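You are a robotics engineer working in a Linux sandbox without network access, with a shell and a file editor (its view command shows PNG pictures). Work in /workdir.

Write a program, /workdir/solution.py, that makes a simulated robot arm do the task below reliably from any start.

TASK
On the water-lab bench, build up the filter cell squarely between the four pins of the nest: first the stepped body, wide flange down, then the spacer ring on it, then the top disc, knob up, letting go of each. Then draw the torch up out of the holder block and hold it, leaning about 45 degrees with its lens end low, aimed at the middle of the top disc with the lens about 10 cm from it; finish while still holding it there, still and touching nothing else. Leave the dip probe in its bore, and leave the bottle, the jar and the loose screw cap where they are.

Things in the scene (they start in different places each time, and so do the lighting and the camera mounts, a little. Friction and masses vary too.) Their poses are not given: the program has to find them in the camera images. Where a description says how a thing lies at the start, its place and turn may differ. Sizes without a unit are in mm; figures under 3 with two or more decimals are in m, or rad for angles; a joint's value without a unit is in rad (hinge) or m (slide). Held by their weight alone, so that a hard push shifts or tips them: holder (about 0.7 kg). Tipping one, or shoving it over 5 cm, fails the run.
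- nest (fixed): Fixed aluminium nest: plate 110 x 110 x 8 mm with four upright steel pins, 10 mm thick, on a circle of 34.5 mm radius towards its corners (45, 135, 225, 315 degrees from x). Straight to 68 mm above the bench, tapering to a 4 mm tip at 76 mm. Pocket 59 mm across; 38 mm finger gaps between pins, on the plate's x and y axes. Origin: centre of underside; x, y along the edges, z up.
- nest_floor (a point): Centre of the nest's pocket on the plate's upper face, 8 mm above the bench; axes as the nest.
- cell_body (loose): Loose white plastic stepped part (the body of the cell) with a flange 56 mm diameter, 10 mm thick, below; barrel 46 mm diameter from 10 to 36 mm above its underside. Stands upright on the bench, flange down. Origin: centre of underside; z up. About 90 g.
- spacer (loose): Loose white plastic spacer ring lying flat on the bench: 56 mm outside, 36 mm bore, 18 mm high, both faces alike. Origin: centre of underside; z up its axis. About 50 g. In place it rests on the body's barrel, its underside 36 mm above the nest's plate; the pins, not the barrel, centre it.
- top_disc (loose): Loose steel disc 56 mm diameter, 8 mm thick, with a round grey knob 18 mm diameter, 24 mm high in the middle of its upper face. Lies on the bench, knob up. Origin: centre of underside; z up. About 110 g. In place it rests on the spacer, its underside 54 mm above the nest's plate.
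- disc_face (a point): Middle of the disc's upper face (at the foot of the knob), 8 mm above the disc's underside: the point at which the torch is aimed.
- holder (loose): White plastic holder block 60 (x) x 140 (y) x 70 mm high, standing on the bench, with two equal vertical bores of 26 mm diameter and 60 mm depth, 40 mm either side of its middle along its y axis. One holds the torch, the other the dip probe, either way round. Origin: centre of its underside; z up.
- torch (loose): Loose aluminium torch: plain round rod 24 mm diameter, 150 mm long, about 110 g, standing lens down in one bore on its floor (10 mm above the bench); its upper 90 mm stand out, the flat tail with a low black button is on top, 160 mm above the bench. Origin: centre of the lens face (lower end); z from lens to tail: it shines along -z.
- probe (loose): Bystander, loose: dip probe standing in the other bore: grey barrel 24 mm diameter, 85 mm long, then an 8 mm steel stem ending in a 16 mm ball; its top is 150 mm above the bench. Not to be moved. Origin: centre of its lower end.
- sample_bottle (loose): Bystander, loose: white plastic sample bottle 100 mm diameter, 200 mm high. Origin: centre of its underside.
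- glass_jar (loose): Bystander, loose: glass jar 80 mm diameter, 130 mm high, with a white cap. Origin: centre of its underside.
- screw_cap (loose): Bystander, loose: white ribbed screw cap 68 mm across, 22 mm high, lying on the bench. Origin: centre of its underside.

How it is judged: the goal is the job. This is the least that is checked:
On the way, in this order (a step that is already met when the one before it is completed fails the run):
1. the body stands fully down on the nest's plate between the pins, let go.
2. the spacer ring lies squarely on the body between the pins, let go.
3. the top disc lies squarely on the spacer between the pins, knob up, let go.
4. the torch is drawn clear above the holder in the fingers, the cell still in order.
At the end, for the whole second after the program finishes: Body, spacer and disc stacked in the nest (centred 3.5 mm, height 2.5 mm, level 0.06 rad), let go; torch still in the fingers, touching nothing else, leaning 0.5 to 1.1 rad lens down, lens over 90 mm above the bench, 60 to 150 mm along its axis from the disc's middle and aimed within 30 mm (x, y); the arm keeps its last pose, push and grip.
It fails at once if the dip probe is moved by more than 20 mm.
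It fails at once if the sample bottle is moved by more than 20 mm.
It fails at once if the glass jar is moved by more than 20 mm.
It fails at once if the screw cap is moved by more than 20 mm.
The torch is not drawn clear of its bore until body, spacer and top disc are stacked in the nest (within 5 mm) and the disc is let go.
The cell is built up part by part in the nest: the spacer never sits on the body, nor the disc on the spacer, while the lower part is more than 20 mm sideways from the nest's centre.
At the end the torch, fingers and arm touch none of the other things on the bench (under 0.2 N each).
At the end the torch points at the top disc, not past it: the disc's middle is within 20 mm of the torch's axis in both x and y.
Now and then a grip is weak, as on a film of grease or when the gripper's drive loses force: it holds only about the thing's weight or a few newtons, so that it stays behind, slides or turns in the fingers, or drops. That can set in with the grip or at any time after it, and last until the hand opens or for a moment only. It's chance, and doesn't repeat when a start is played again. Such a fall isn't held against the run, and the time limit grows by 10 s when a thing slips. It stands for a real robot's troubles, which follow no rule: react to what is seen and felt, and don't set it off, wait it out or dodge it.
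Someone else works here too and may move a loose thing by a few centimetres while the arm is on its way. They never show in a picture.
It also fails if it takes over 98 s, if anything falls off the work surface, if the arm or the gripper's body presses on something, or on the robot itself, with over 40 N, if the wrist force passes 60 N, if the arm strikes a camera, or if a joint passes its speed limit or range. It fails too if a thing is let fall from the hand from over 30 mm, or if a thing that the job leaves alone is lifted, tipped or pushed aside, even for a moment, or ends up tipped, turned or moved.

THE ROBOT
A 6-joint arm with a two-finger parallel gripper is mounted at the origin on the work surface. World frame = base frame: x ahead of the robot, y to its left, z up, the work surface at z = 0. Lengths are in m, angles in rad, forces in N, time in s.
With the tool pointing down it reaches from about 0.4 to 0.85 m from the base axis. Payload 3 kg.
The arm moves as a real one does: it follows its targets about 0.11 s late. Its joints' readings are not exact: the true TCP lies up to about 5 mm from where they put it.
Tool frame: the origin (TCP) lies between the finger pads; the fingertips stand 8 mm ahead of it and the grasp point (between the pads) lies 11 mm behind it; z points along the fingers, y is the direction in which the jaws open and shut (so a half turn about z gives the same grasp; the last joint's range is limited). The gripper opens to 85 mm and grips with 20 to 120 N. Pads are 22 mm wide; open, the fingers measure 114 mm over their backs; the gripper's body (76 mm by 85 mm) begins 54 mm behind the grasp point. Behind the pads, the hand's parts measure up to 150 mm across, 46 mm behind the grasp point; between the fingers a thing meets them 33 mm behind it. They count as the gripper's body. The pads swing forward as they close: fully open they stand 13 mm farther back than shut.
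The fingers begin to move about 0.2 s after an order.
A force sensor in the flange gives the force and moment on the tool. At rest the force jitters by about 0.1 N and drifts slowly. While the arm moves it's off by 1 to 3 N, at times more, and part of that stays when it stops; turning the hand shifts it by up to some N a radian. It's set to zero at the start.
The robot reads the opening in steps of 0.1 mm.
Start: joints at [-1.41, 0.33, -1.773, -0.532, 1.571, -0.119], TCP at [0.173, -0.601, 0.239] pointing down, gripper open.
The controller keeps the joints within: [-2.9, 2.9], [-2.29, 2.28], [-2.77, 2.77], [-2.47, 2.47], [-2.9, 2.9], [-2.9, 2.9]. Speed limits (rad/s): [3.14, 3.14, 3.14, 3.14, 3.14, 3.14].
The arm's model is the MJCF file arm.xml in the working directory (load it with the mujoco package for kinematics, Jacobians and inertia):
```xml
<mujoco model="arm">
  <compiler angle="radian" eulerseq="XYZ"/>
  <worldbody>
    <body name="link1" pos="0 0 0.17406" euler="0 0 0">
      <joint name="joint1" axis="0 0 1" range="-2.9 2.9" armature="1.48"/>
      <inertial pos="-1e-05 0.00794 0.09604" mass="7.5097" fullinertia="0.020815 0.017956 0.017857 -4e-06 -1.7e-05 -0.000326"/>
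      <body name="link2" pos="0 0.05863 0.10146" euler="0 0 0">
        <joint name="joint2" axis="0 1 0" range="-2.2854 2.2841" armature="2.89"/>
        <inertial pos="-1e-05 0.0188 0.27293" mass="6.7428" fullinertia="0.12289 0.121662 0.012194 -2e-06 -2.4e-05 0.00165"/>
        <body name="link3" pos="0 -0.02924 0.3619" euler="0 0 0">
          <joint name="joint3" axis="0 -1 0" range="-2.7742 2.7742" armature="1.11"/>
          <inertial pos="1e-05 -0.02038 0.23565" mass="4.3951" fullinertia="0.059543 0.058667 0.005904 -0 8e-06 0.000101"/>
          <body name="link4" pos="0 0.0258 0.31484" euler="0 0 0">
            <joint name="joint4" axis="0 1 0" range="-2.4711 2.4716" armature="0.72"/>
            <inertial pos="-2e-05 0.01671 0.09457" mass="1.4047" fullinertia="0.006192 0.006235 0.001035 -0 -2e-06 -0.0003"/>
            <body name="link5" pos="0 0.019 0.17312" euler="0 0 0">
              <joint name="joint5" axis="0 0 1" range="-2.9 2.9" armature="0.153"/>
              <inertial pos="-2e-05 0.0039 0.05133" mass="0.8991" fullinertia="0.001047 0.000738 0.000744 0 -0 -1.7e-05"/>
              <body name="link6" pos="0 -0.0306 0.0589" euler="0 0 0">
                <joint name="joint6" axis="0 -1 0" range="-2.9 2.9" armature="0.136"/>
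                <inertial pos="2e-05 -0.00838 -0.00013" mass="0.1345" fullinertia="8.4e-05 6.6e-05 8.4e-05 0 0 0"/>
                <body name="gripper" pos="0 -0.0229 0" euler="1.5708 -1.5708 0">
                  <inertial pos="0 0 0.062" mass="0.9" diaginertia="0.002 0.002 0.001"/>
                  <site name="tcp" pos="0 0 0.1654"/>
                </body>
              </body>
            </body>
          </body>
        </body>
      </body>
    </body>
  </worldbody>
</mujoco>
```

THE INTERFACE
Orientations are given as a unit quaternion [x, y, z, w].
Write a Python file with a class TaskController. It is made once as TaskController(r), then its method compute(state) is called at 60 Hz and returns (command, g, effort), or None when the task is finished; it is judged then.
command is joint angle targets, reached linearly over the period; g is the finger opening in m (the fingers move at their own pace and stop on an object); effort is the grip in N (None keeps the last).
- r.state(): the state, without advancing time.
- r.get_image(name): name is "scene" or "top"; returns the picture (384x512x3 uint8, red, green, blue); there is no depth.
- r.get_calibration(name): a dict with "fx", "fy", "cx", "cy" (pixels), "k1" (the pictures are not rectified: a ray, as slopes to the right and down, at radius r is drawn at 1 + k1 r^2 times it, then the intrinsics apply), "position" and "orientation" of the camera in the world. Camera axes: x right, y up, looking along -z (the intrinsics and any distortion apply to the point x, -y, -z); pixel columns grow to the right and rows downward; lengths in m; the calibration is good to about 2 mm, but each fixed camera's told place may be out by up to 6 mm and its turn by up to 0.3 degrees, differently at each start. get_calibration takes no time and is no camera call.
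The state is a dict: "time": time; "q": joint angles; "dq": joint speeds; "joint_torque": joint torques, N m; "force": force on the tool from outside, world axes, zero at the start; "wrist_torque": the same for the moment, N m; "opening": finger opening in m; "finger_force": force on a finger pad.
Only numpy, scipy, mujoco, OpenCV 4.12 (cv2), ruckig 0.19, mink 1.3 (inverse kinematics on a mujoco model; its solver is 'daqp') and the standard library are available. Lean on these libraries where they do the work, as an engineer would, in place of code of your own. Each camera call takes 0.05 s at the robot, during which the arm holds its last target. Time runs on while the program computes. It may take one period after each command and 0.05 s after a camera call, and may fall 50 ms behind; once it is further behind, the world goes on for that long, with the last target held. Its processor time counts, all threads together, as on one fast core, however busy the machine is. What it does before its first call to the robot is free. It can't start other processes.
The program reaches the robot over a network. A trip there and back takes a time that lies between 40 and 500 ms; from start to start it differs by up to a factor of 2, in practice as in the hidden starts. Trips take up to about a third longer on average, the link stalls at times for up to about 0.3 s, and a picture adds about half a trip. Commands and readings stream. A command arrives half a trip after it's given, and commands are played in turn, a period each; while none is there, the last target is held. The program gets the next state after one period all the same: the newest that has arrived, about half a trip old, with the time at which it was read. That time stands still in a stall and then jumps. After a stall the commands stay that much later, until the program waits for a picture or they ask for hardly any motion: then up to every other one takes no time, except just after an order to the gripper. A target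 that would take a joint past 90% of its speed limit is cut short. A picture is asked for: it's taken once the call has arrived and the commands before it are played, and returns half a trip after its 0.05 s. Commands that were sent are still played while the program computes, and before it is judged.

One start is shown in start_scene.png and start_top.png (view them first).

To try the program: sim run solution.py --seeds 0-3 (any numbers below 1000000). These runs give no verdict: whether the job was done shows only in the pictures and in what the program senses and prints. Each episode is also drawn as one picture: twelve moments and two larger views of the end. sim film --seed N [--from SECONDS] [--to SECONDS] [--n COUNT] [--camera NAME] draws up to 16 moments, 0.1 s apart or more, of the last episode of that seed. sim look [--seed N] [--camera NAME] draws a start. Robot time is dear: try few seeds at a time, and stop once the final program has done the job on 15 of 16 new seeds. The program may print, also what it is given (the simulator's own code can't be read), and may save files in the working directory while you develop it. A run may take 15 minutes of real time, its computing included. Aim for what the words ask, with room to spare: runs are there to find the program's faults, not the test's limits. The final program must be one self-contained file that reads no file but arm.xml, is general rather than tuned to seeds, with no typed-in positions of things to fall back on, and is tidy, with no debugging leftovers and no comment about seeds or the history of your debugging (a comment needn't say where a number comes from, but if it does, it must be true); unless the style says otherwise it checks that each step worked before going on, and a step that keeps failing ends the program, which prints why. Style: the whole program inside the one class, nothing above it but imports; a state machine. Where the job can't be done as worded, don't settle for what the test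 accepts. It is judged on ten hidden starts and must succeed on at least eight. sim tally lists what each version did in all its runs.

View /workdir/start_scene.png

View /workdir/start_top.png

```bash
cd /workdir; ls -la; sim --help; nproc; python -V; cat arm.xml | head -5
```

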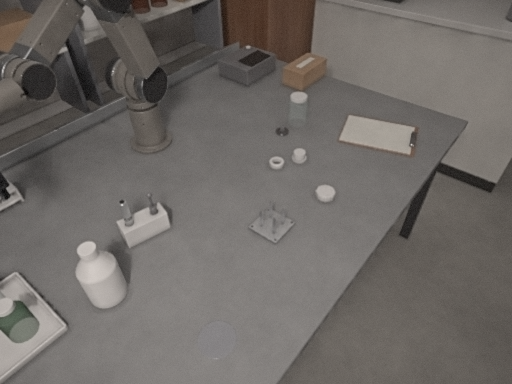

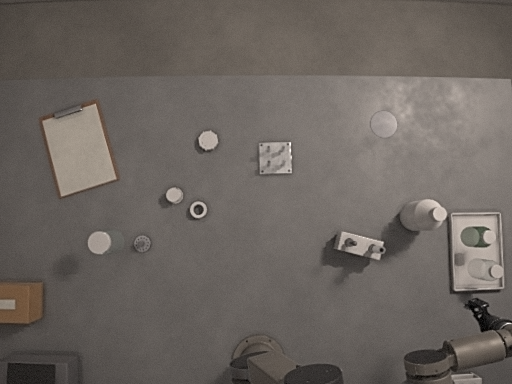

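```text
total 512
drwxr-xr-x  3 agent agent   4096 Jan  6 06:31 .
drwxr-xr-x 23 root  root    4096 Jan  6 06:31 ..
-rw-r--r--  1 agent agent   2090 Jan  1  1970 arm.xml
drwxr-xr-x  2 agent agent   4096 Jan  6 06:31 pics
-rw-r--r--  1 agent agent 253634 Jan  1  1970 start_scene.png
-rw-r--r--  1 agent agent 253599 Jan  1  1970 start_top.png
usage: sim [-h] {run,look,film,tally} ...

positional arguments:
  {run,look,film,tally}

options:
  -h, --help            show this help message and exit
4
Python 3.13.15
<mujoco model="arm">
  <compiler angle="radian" eulerseq="XYZ"/>
  <worldbody>
    <body name="link1" pos="0 0 0.17406" euler="0 0 0">
      <joint name="joint1" axis="0 0 1" range="-2.9 2.9" armature="1.48"/>
```

```bash
cd /workdir; for c in run look film tally; do sim $c --help; done; ls -la pics; sim look --seed 1; sim look --seed 1 --camera top; ls pics; python -c "import matplotlib" ; pip list 2>/dev/null
```

```text
usage: sim run [-h] [--seeds SEEDS] [--film] program

positional arguments:
  program

options:
  -h, --help     show this help message and exit
  --seeds SEEDS
  --film
usage: sim look [-h] [--seed SEED] [--camera CAMERA]

options:
  -h, --help       show this help message and exit
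  --seed SEED
  --camera CAMERA
usage: sim film [-h] [--seed SEED] [--from START] [--to STOP] [--n N]
                [--camera CAMERA]

options:
  -h, --help       show this help message and exit
  --seed SEED
  --from START
  --to STOP
  --n N
  --camera CAMERA
usage: sim tally [-h] [program]

positional arguments:
  program

options:
  -h, --help  show this help message and exit
total 8
drwxr-xr-x 2 agent agent 4096 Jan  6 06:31 .
drwxr-xr-x 3 agent agent 4096 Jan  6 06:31 ..
picture: /workdir/pics/look_1.png
picture: /workdir/pics/look_2.png
look_1.png
look_2.png
Traceback (most recent call last):
  File "<string>", line 1, in <module>
    import matplotlib
ModuleNotFoundError: No module named 'matplotlib'
```

View /workdir/pics/look_1.png

View /workdir/pics/look_2.png

```bash
cd /workdir; python -c "
import cv2
for n in ['scene','top']:
    im=cv2.imread(f'start_{n}.png'); print(im.shape)
    c=im[80:320,60:380] if n=='scene' else im[100:290,70:460]
    cv2.imwrite(f'/tmp/{n}.png',cv2.resize(c,None,fx=4,fy=4,interpolation=cv2.INTER_CUBIC))
print(cv2.imread('pics/look_1.png').shape)
"
```

View /tmp/scene.png

View /tmp/top.png

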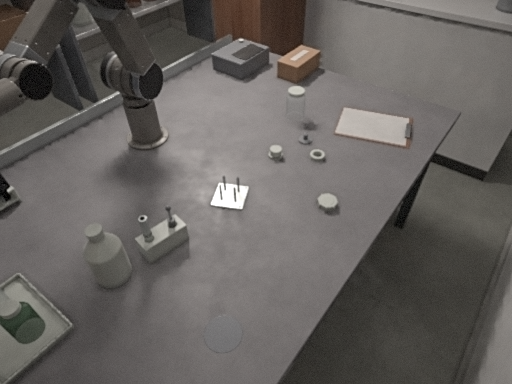

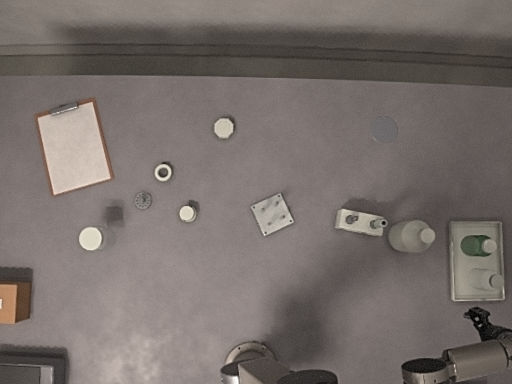

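```text
(384, 512, 3)
(384, 512, 3)
(384, 512, 3)
```

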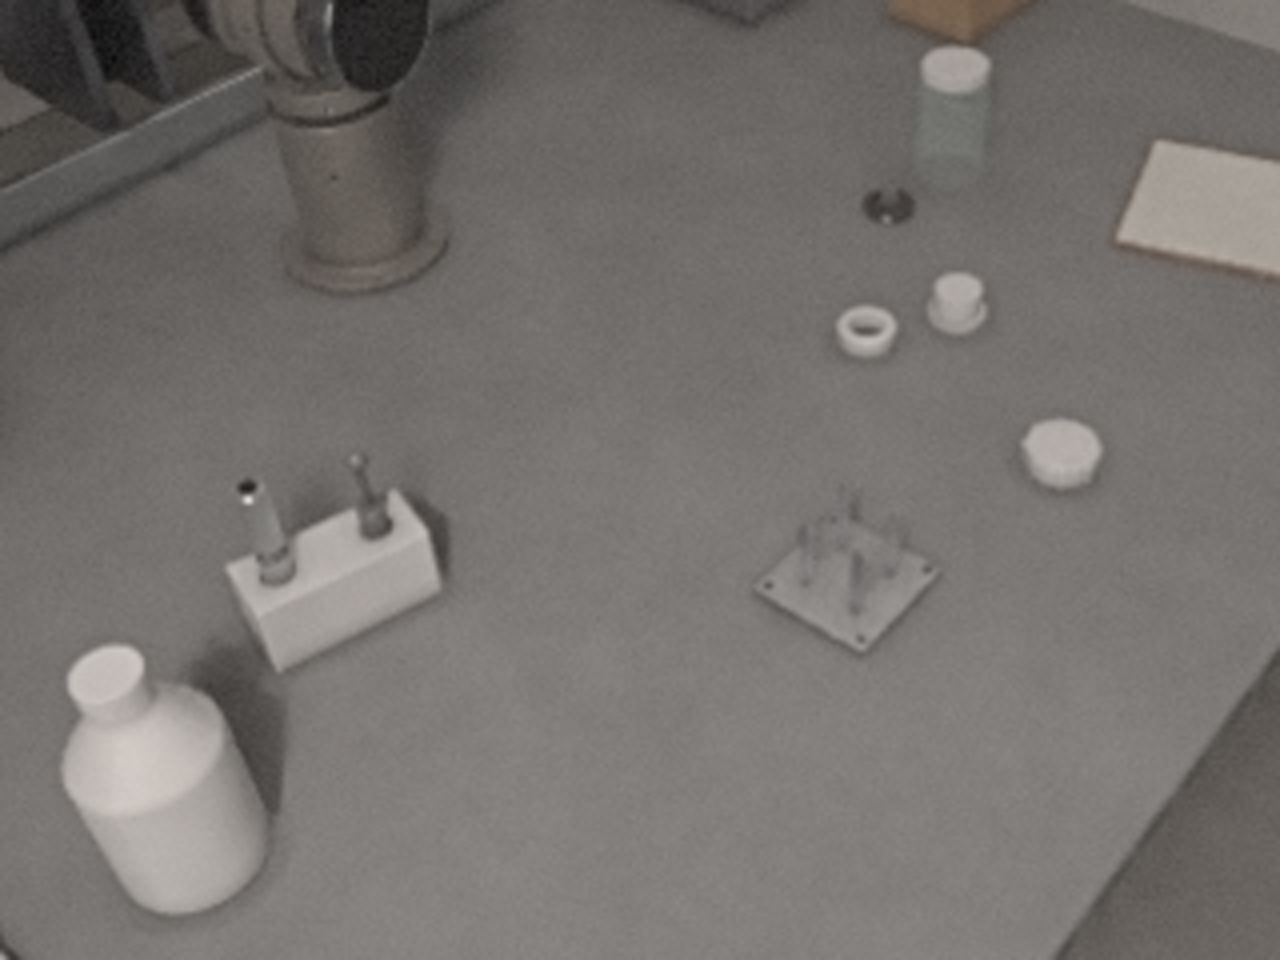

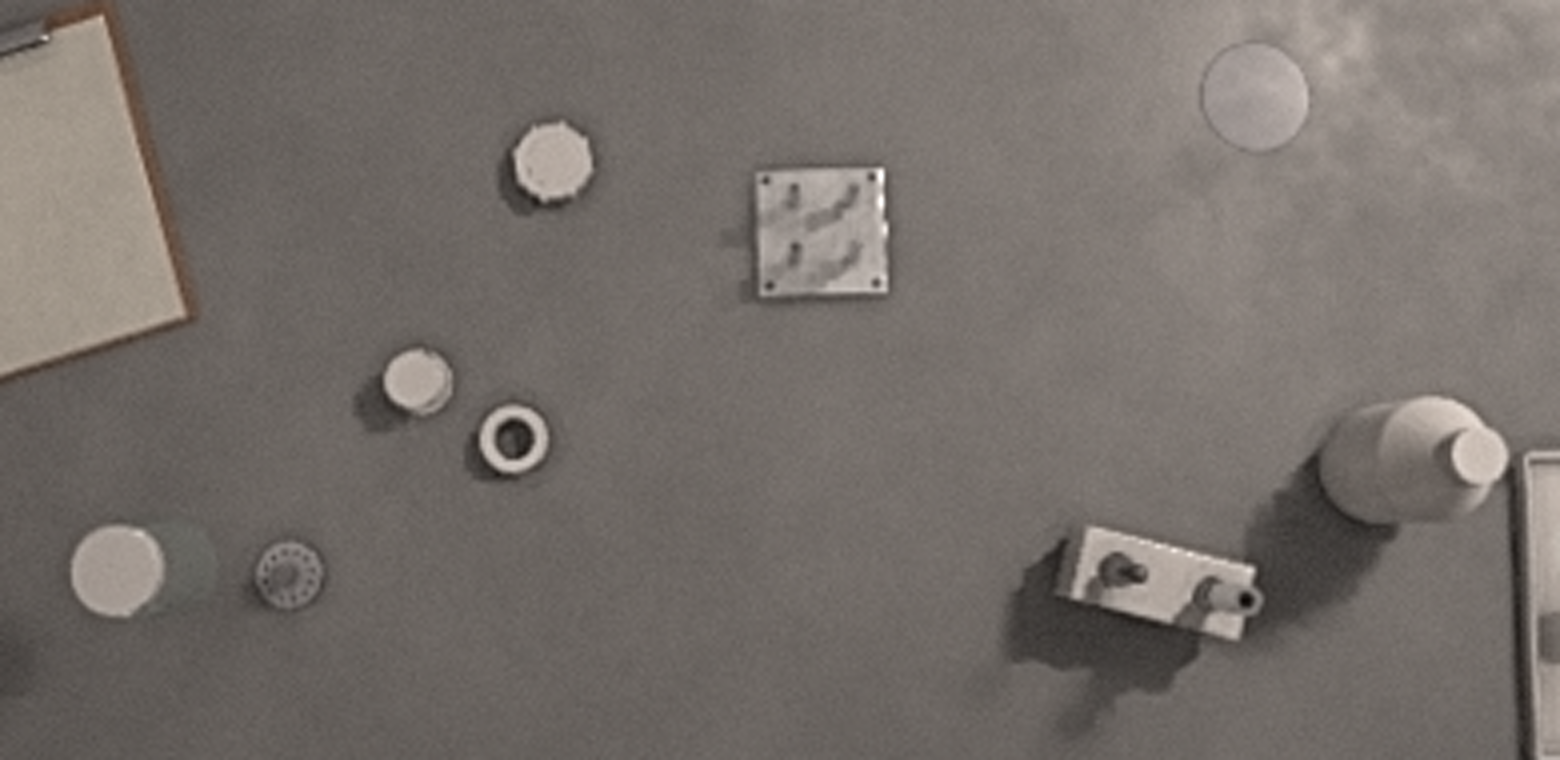

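```bash
cd /workdir; mkdir -p dev/data; cat > dev/cap.py <<'E'
import numpy as np, pickle, time, os
class TaskController:
    def __init__(s,r):
        s.r=r; s.n=0; s.T=[]
    def compute(s,st):
        r=s.r
        if s.n==0:
            s.q=np.array(st['q']); print(st)
            d={'cal':{},'im':{}}
            for c in ('top','scene'):
                d['cal'][c]=r.get_calibration(c); d['im'][c]=[]
                for k in range(2):
                    t=r.state()['time']; d['im'][c].append(r.get_image(c)); print(c,t,r.state()['time'])
            print(d['cal'])
            k=len(os.listdir('/workdir/dev/data'))
            pickle.dump(d,open(f'/workdir/dev/data/c_{time.time_ns()}.pkl','wb'))
        s.n+=1
        if s.n>2: return None
        return s.q,0.085,None
E
time sim run dev/cap.py --seeds 0-3; ls dev/data pics
```

```text
seed 0: ran (2.0 s)
  peaks (forces smoothed over 0.04 s; joint_speed as a share of its limit): {'wrist_N': 0.02, 'joint_speed': 0.0}
  printed:
    {'time': 0.0, 'q': array([-1.41001779,  0.33038413, -1.7732786 , -0.53167146,  1.57080061,
           -0.11900366]), 'dq': array([ 4.23014335e-04, -1.73887143e-04, -8.67364906e-04,  2.58988949e-05,
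           -5.54287808e-04, -3.08483136e-05]), 'joint_torque': array([ 6.98158780e-03, -4.92777612e+01,  2.29919583e+01, -5.63897115e+00,
           -4.96323388e-03,  3.46570231e-03]), 'force': array([0., 0., 0.]), 'wrist_torque': array([-5.56790820e-05, -7.83422472e-04,  4.73900401e-04]), 'finger_force': 0.0, 'opening': 0.085342}
    top 0.0 0.1083
    top 0.1083 0.2583
    scene 0.2583 0.4417
    scene 0.4417 0.6
    {'top': {'fx': 395.7920112886742, 'fy': 395.7920112886742, 'cx': 261.249460915841, 'cy': 191.69910773879138, 'k1': -0.08140617717208938, 'position': array([ 0.40478386, -0.01302281,  1.32861991]), 'orientation': array([ 0.04318761, -0.04277656, -0.70189125,  0.70968561])}, 'scene': {'fx': 375.88719718389274, 'fy': 375.88719718389274, 'cx': 254.837149589862, 'cy': 192.9762750866507, 'k1': 0.022108455538472217, 'position': array([ 1.15609756, -0.75616394,  0.92999242]), 'orientation': array([0.37544089, 0.1319592 , 0.30920419, 0.86372662])}}
seed 1: ran (1.92 s)
  peaks (forces smoothed over 0.04 s; joint_speed as a share of its limit): {'wrist_N': 0.02, 'joint_speed': 0.0}
  printed:
    {'time': 0.0, 'q': array([-1.41001617,  0.33038562, -1.77328086, -0.53167307,  1.57080107,
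           -0.11899938]), 'dq': array([-0.00017404,  0.00024699, -0.00074002,  0.0003493 ,  0.00110712,
            0.0007225 ]), 'joint_torque': array([ 8.84876784e-03, -4.92890521e+01,  2.29962199e+01, -5.63769245e+00,
            4.55150005e-03,  8.03978275e-03]), 'force': array([0., 0., 0.]), 'wrist_torque': array([0.00908031, 0.00605319, 0.00342156]), 'finger_force': 0.0, 'opening': 0.085342}
    top 0.0 0.1
    top 0.1 0.2417
    scene 0.2417 0.3833
    scene 0.3833 0.525
    {'top': {'fx': 395.7920112886742, 'fy': 395.7920112886742, 'cx': 261.249460915841, 'cy': 191.69910773879138, 'k1': -0.08140617717208938, 'position': array([0.40414342, 0.00765316, 1.31050763]), 'orientation': array([ 0.03659511, -0.05197823, -0.70012628,  0.7111837 ])}, 'scene': {'fx': 375.88719718389274, 'fy': 375.88719718389274, 'cx': 254.837149589862, 'cy': 192.9762750866507, 'k1': 0.022108455538472217, 'position': array([ 1.1402484 , -0.73541588,  0.93043047]), 'orientation': array([0.36192635, 0.12874049, 0.29309179, 0.87551836])}}
seed 2: ran (2.16 s)
  peaks (forces smoothed over 0.04 s; joint_speed as a share of its limit): {'wrist_N': 0.02, 'joint_speed': 0.0}
  printed:
    {'time': 0.0, 'q': array([-1.41001399,  0.33038567, -1.77327981, -0.53167161,  1.5707993 ,
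           -0.11899808]), 'dq': array([-0.00028171, -0.00029206,  0.00054629,  0.00069675,  0.00068877,
           -0.0006657 ]), 'joint_torque': array([ 7.01251958e-03, -4.92966419e+01,  2.29916218e+01, -5.63914280e+00,
           -4.18194658e-03, -6.18074242e-03]), 'force': array([0., 0., 0.]), 'wrist_torque': array([-0.00013939,  0.00131917,  0.00099478]), 'finger_force': 0.0, 'opening': 0.085342}
    top 0.0 0.2167
    top 0.2167 0.375
    scene 0.375 0.5583
    scene 0.5583 0.7417
    {'top': {'fx': 395.7920112886742, 'fy': 395.7920112886742, 'cx': 261.249460915841, 'cy': 191.69910773879138, 'k1': -0.08140617717208938, 'position': array([ 0.40196236, -0.02100551,  1.31175374]), 'orientation': array([ 0.05203562, -0.03261269, -0.70552102,  0.70602323])}, 'scene': {'fx': 375.88719718389274, 'fy': 375.88719718389274, 'cx': 254.837149589862, 'cy': 192.9762750866507, 'k1': 0.022108455538472217, 'position': array([ 1.12861865, -0.72992591,  0.92451843]), 'orientation': array([0.3772708 , 0.12437617, 0.30151193, 0.86676863])}}
seed 3: ran (2.13 s)
  peaks (forces smoothed over 0.04 s; joint_speed as a share of its limit): {'wrist_N': 0.02, 'joint_speed': 0.0}
  printed:
    {'time': 0.0, 'q': array([-1.41001556,  0.33038538, -1.77328143, -0.5316718 ,  1.57080325,
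           -0.11900023]), 'dq': array([-4.23892514e-04,  5.26178916e-04,  9.17403318e-05,  8.68611170e-04,
           -4.94239067e-06, -4.62947724e-04]), 'joint_torque': array([-1.94035548e-04, -4.93093935e+01,  2.29896820e+01, -5.62948286e+00,
           -1.18826662e-04, -1.21320363e-03]), 'force': array([0., 0., 0.]), 'wrist_torque': array([-0.00714843,  0.00111964,  0.00544942]), 'finger_force': 0.0, 'opening': 0.085342}
    top 0.0 0.1417
    top 0.1417 0.325
    scene 0.325 0.525
    scene 0.525 0.7
    {'top': {'fx': 395.7920112886742, 'fy': 395.7920112886742, 'cx': 261.249460915841, 'cy': 191.69910773879138, 'k1': -0.08140617717208938, 'position': array([ 0.43086751, -0.02452068,  1.3446637 ]), 'orientation': array([ 0.03174284, -0.02864968, -0.70123345,  0.71164826])}, 'scene': {'fx': 375.88719718389274, 'fy': 375.88719718389274, 'cx': 254.837149589862, 'cy': 192.9762750866507, 'k1': 0.022108455538472217, 'position': array([ 1.14562589, -0.73013601,  0.92519971]), 'orientation': array([0.37208435, 0.13241806, 0.30514013, 0.86654959])}}
seed 0 drawn, picture: /workdir/pics/film_4_0.png
seed 1 drawn, picture: /workdir/pics/film_4_1.png
seed 2 drawn, picture: /workdir/pics/film_4_2.png
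seed 3 drawn, picture: /workdir/pics/film_4_3.png
4 run
dev/data:
c_1799217161937495513.pkl
c_1799217162847413547.pkl
c_1799217162911874469.pkl
c_1799217162963095860.pkl

pics:
film_4_0.png
film_4_1.png
film_4_2.png
film_4_3.png
look_1.png
look_2.png

real	0m9.281s
user	0m0.032s
sys	0m0.004s
```

```bash
cd /workdir; sed -i 's/; print(st)//; s/; print(c,t,r.state()\[.time.\])//; s/            print(d\[.cal.\])/            print(time.time_ns()%1000, d["cal"]["top"]["position"])/' dev/cap.py; sim run dev/cap.py --seeds 4-23 | grep -v -e peaks -e printed -e drawn | paste - -; 
cat > dev/common.py <<'E'
import numpy as np, cv2, pickle, glob
from scipy.spatial.transform import Rotation as Rot
D=[pickle.load(open(f,'rb')) for f in sorted(glob.glob('/workdir/dev/data/c_*.pkl'))]
def proj(c,P):
    R=Rot.from_quat(c['orientation']).as_matrix(); p=(P-c['position'])@R
    x=p[...,0]/-p[...,2]; y=p[...,1]/p[...,2]; k=1+c['k1']*(x*x+y*y)
    return np.stack([c['fx']*x*k+c['cx'],c['fy']*y*k+c['cy']],-1)
def ortho(im,c,z,x0=.2,x1=.95,y0=-.7,y1=.7,s=.002):
    X,Y=np.meshgrid(np.arange(x1,x0,-s),np.arange(y1,y0,-s),indexing='ij')
    uv=proj(c,np.stack([X,Y,X*0+z],-1)).astype('f4')
    return cv2.remap(im,uv[...,0],uv[...,1],cv2.INTER_CUBIC)
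E
cd dev; python -c "
from common import *
for k in range(2):
  T=[ortho(d['im']['top'][0],d['cal']['top'],0,s=.0022)[...,::-1] for d in D[12*k:12*k+12]]
  cv2.imwrite(f'/tmp/m{k}.png',np.vstack([np.hstack(T[i:i+3]) for i in range(0,12,3)]))
T=[d['im']['scene'][0][60:340,40:420,::-1] for d in D]
cv2.imwrite(f'/tmp/s.png',np.vstack([np.hstack(T[i:i+5]) for i in range(0,20,5)]))
print([np.std(d['im']['top'][0].astype(float)-d['im']['top'][1]).round(1) for d in D])
"
```

View /tmp/m0.png

View /tmp/m1.png

View /tmp/s.png

```text
seed 4: ran (2.23 s)	    641 [ 0.42083302 -0.02152233  1.3342928 ]
seed 5: ran (2.38 s)	    122 [ 0.40798282 -0.01329418  1.34197729]
seed 6: ran (2.07 s)	    143 [ 0.39979318 -0.00839471  1.30869581]
seed 7: ran (2.06 s)	    272 [ 0.38900585 -0.01314272  1.31898194]
seed 8: ran (1.95 s)	    2 [4.04114736e-01 1.16280933e-03 1.34486183e+00]
seed 9: ran (1.94 s)	    823 [ 0.41888217 -0.01814386  1.32741846]
seed 10: ran (1.94 s)	    123 [ 0.4004916  -0.02004945  1.33132604]
seed 11: ran (1.95 s)	    707 [ 0.41549541 -0.01175355  1.34473073]
seed 12: ran (2.07 s)	    548 [4.12455930e-01 6.68748901e-04 1.31614962e+00]
seed 13: ran (2.22 s)	    440 [ 0.42822322 -0.00247503  1.33955771]
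seed 14: ran (2.07 s)	    910 [0.43336323 0.00211934 1.31963607]
seed 15: ran (1.97 s)	    275 [ 0.43382994 -0.02468516  1.33771806]
seed 16: ran (1.96 s)	    425 [ 0.39103384 -0.01281831  1.30925321]
seed 17: ran (2.1 s)	    431 [0.40840207 0.0156835  1.33923809]
seed 18: ran (2.22 s)	    981 [ 0.43500957 -0.00716555  1.32883356]
seed 19: ran (2.25 s)	    361 [ 0.42578242 -0.01142006  1.33398962]
seed 20: ran (2.21 s)	    223 [0.40329549 0.00394045 1.35217583]
seed 21: ran (2.16 s)	    569 [4.30426438e-01 8.30002133e-07 1.34935885e+00]
seed 22: ran (2.06 s)	    793 [ 0.39919672 -0.0220555   1.32294462]
seed 23: ran (2.16 s)	    855 [ 0.41104323 -0.02936796  1.31484353]
20 run	
[np.float64(3.2), np.float64(3.5), np.float64(3.3), np.float64(3.3), np.float64(3.2), np.float64(3.3), np.float64(3.4), np.float64(3.3), np.float64(3.2), np.float64(3.4), np.float64(3.3), np.float64(3.3), np.float64(3.3), np.float64(3.2), np.float64(3.3), np.float64(3.4), np.float64(3.3), np.float64(3.4), np.float64(3.3), np.float64(3.3), np.float64(3.3), np.float64(3.3), np.float64(3.3), np.float64(3.4)]
```

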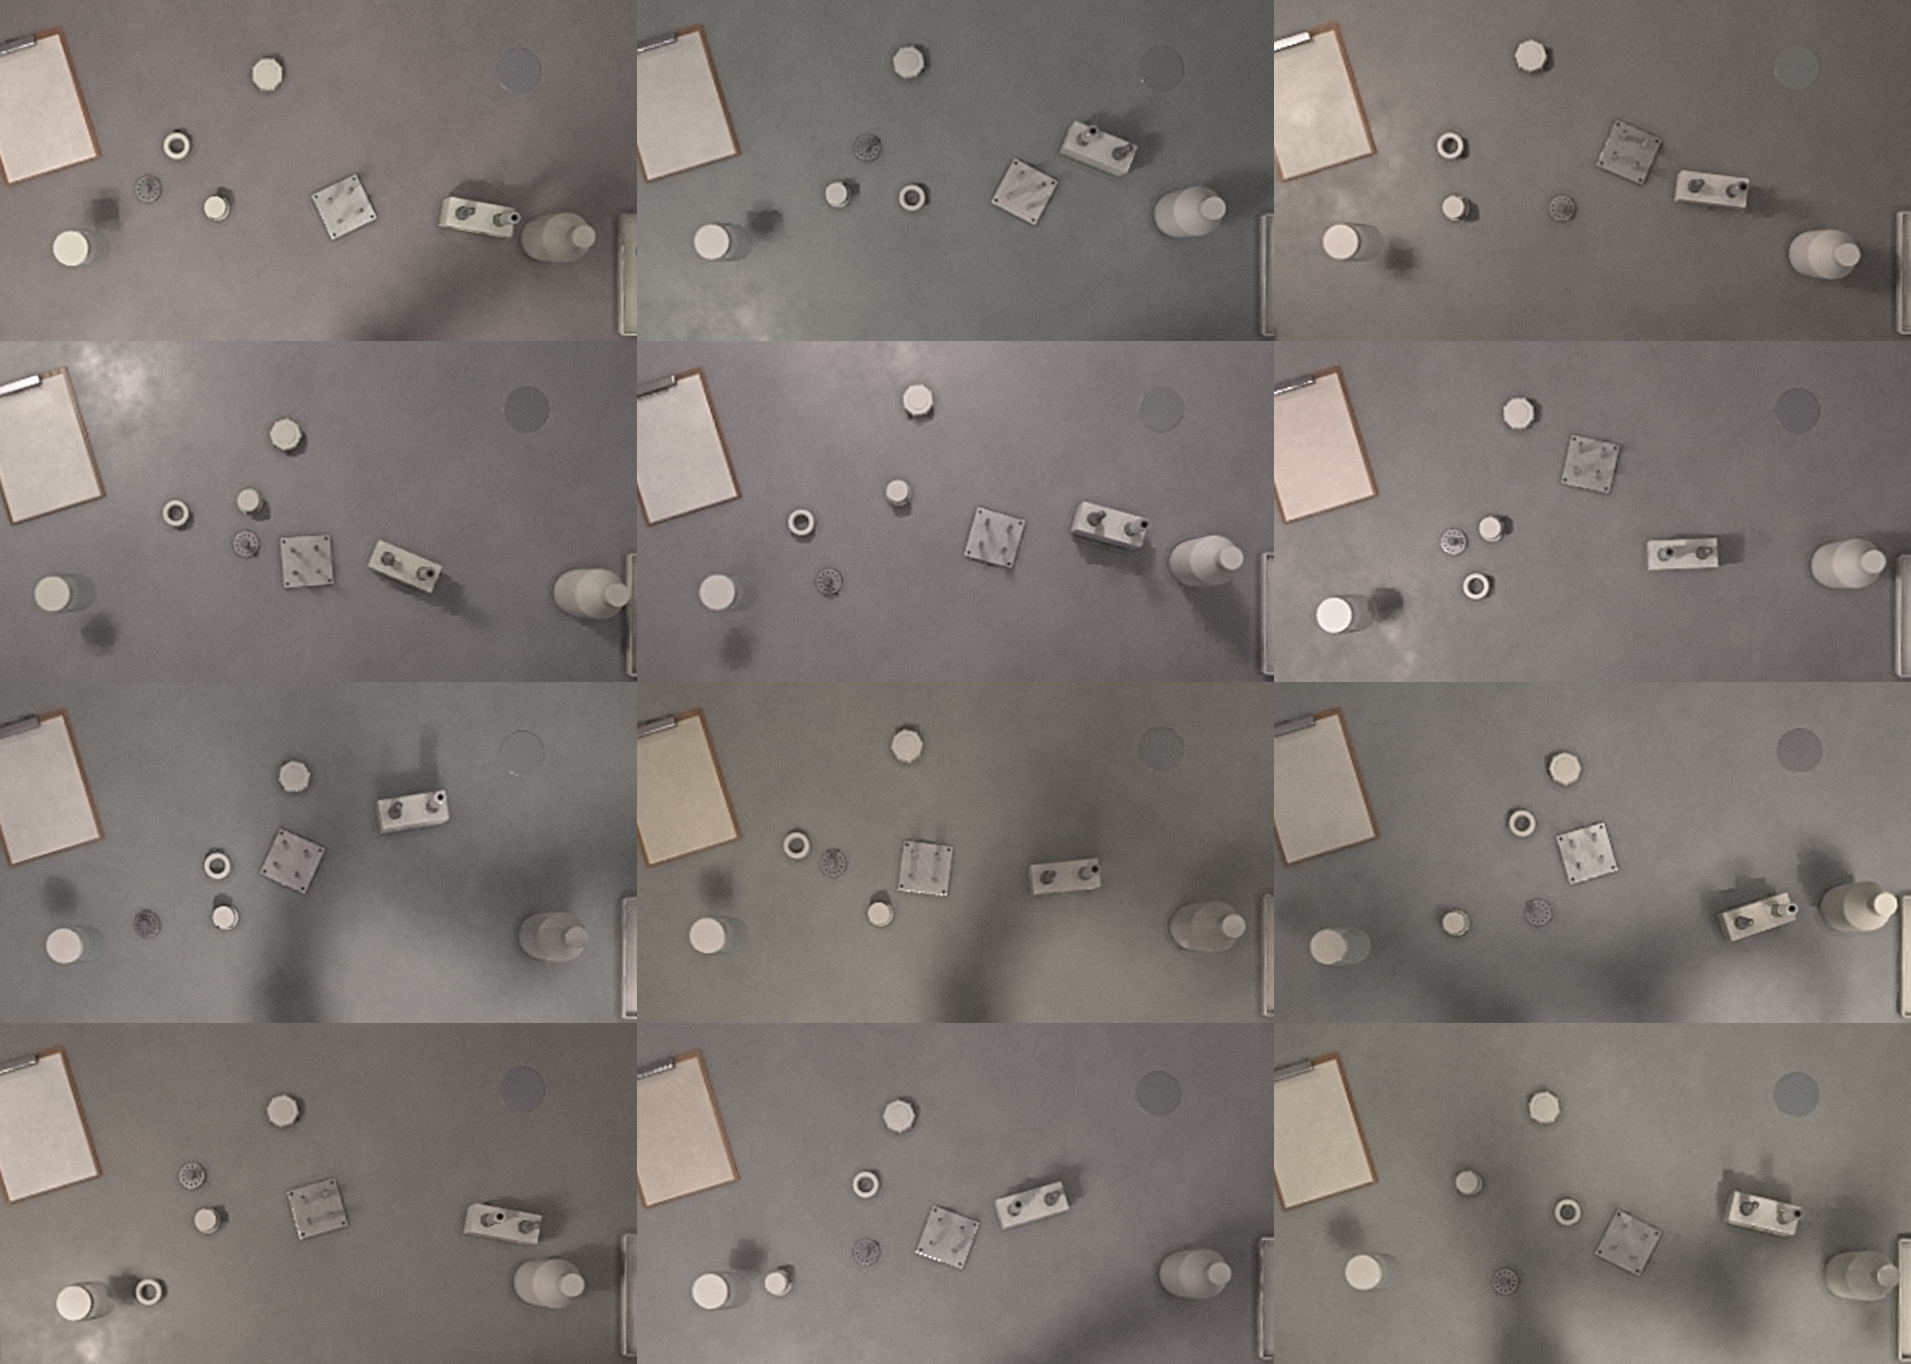

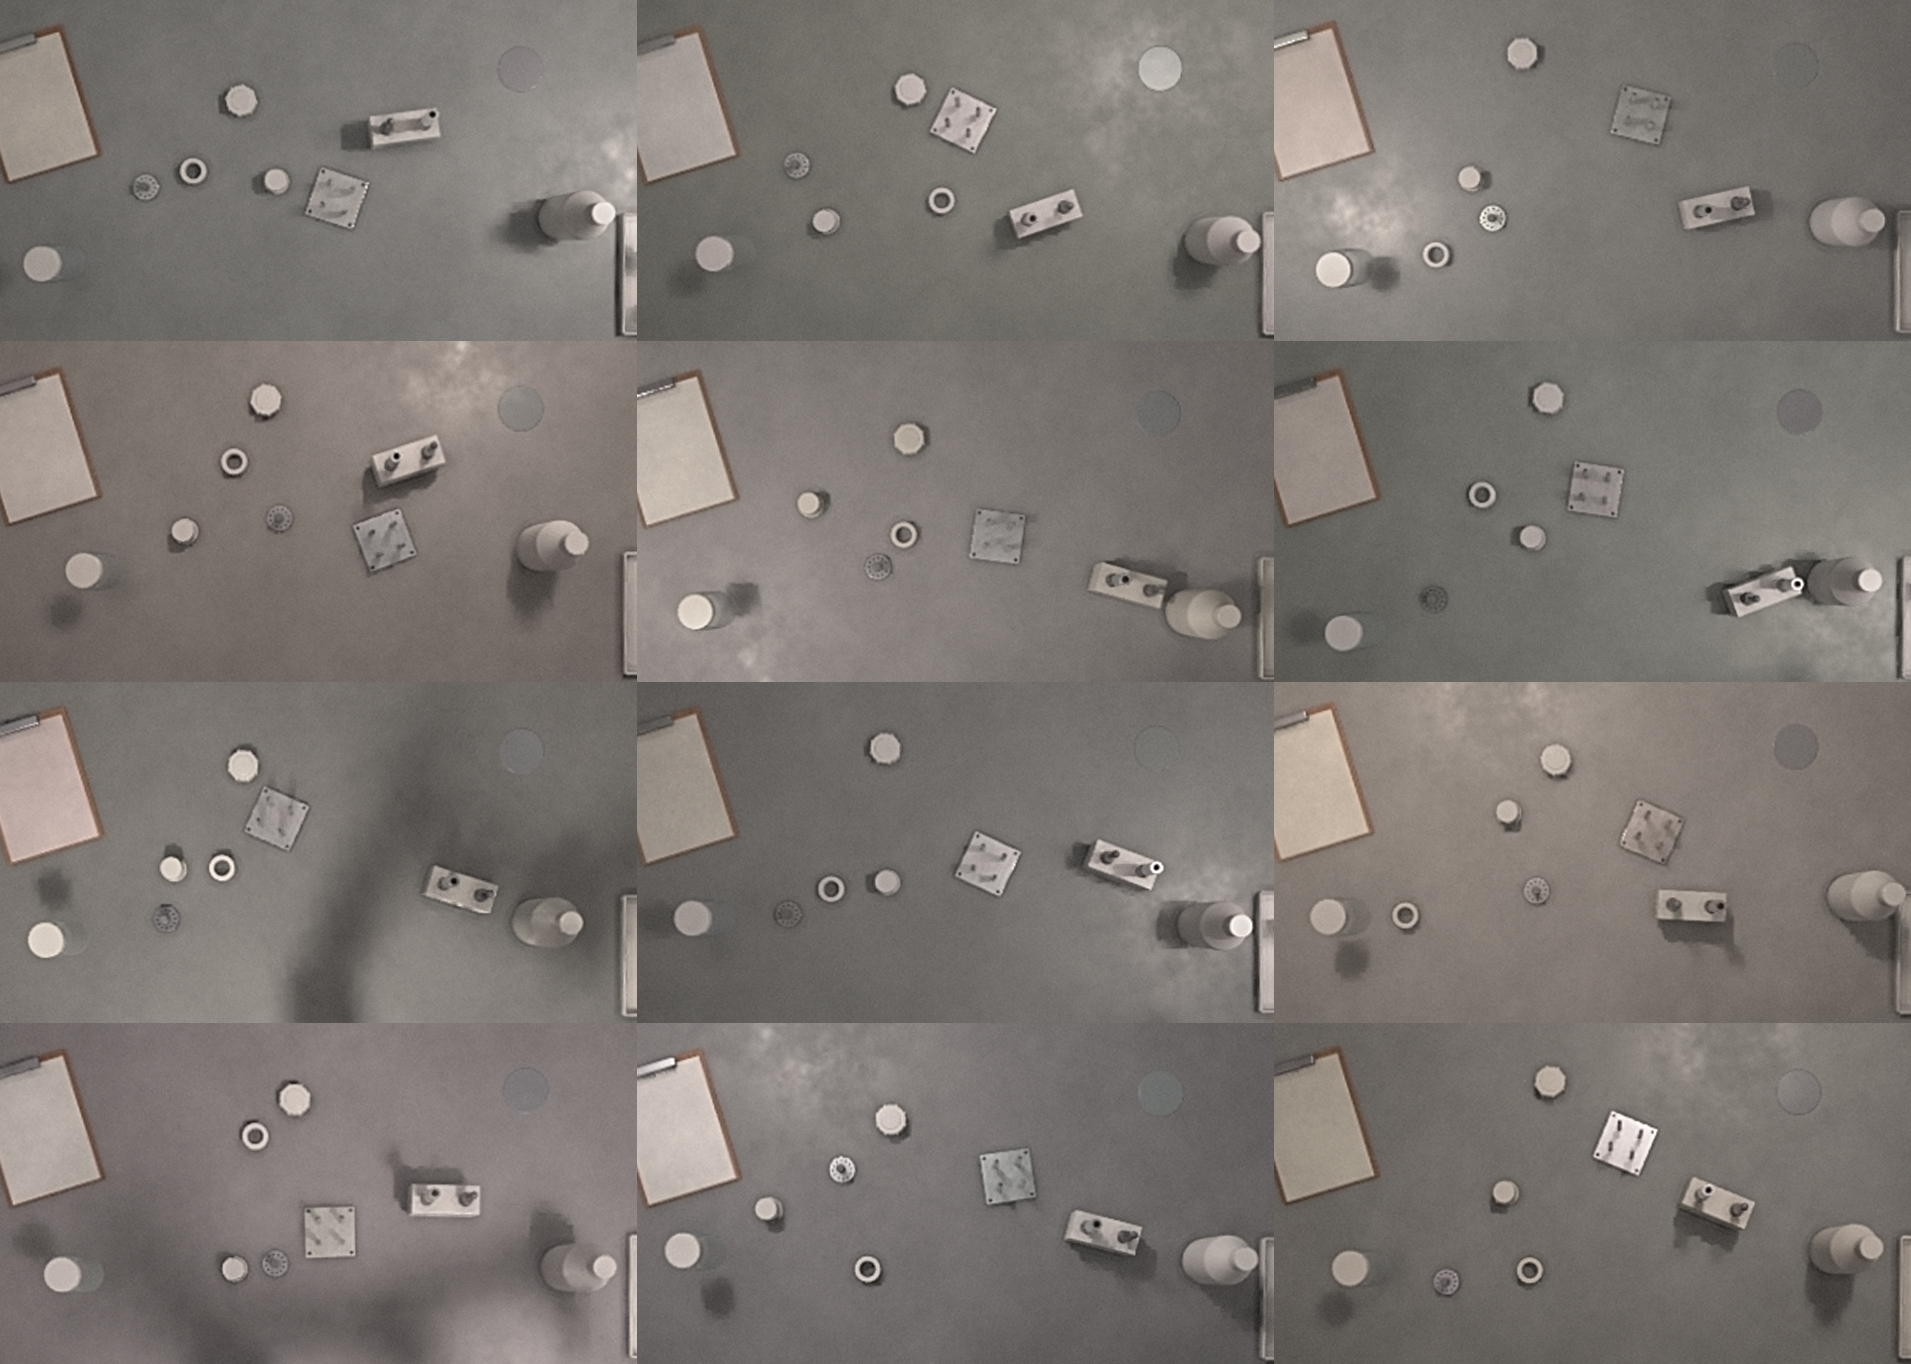

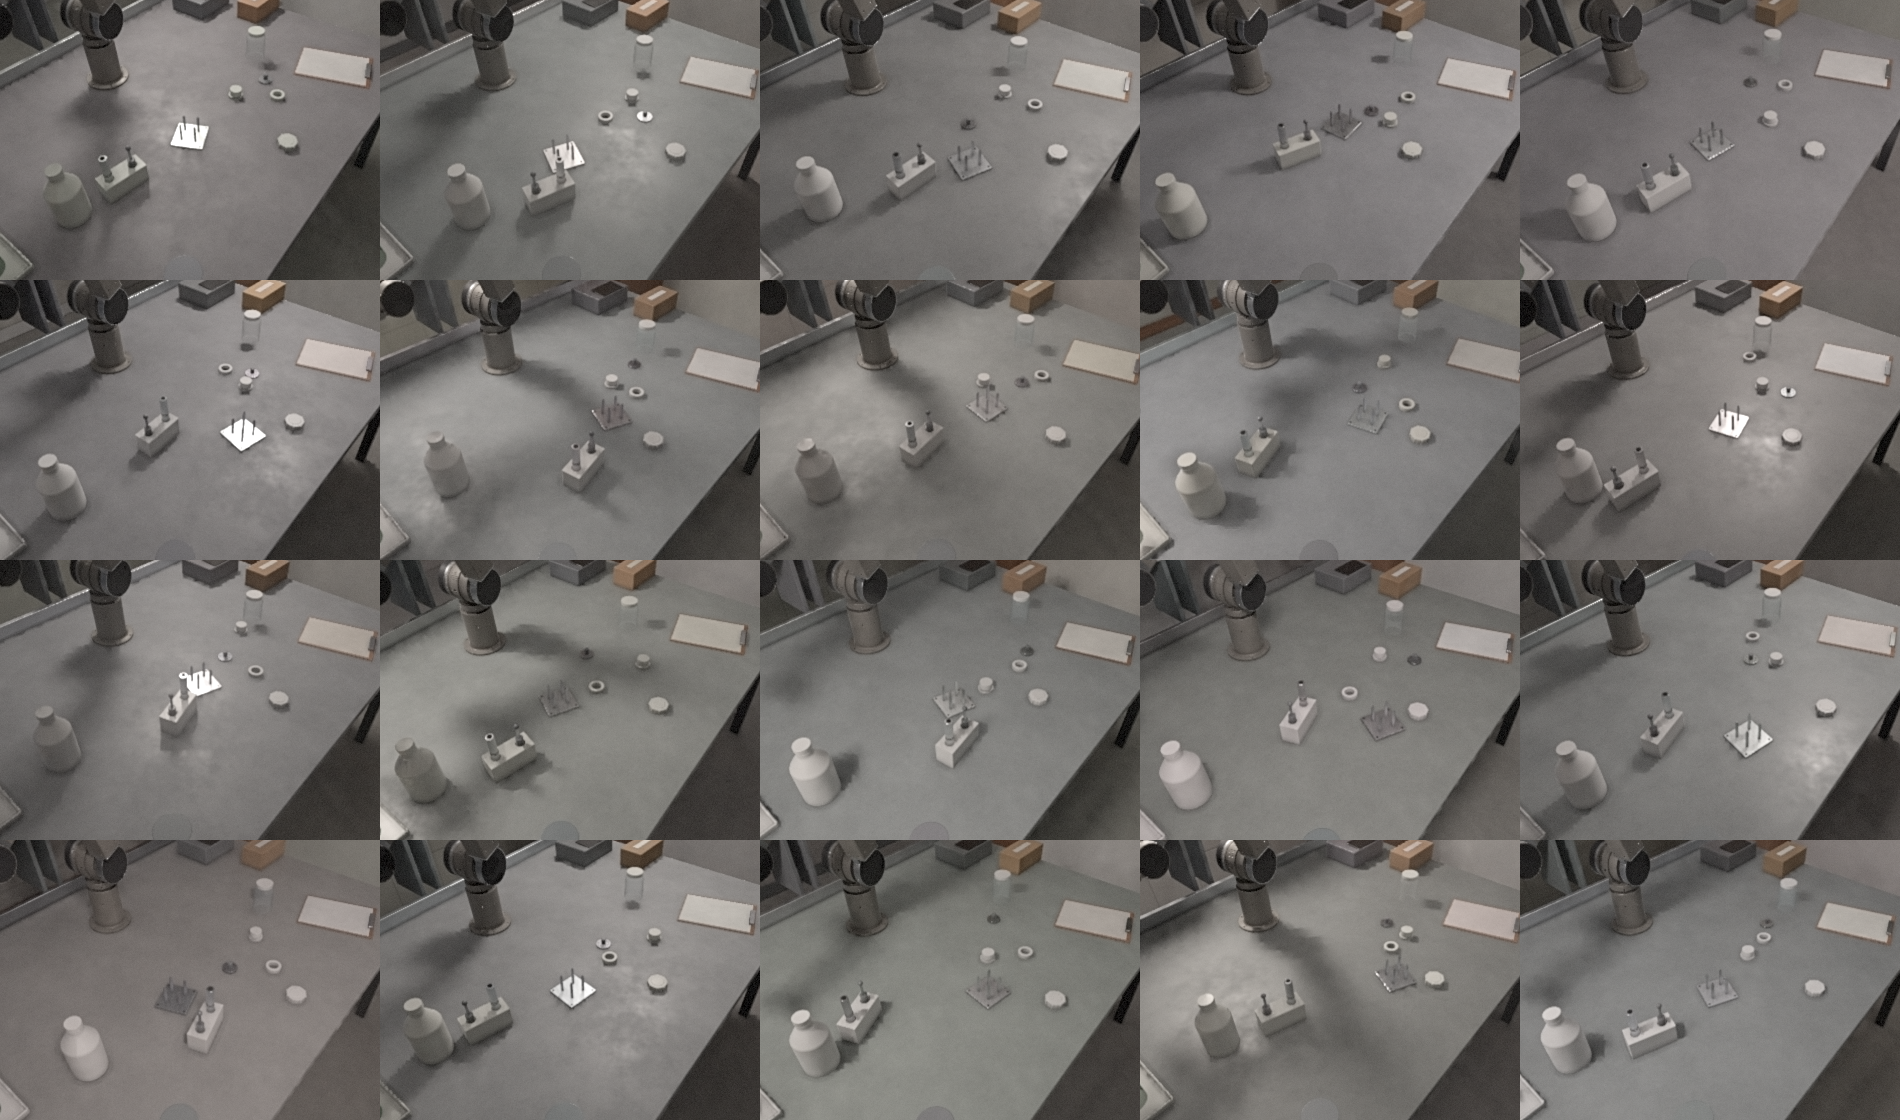

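```bash
cd /workdir/dev; python -c "
from common import *
T=[]
for k in (2,4,14,17,8,20):
  d=D[k]; im=np.mean(d['im']['top'],0).astype('f4')
  o=ortho(im,d['cal']['top'],0.008,x0=.3,x1=.76,y0=-.42,y1=.42,s=.0009)[...,::-1]
  T.append(np.clip((o-40)*1.5,0,255))
cv2.imwrite(f'/tmp/m0.png',np.vstack([np.hstack(T[i:i+2]) for i in range(0,6,2)]))
import mujoco
print(mujoco.__version__)
"
```

View /tmp/m0.png

```text
3.10.0
[ WARN:0@0.951] global loadsave.cpp:1063 imwrite_ Unsupported depth image for selected encoder is fallbacked to CV_8U.
```

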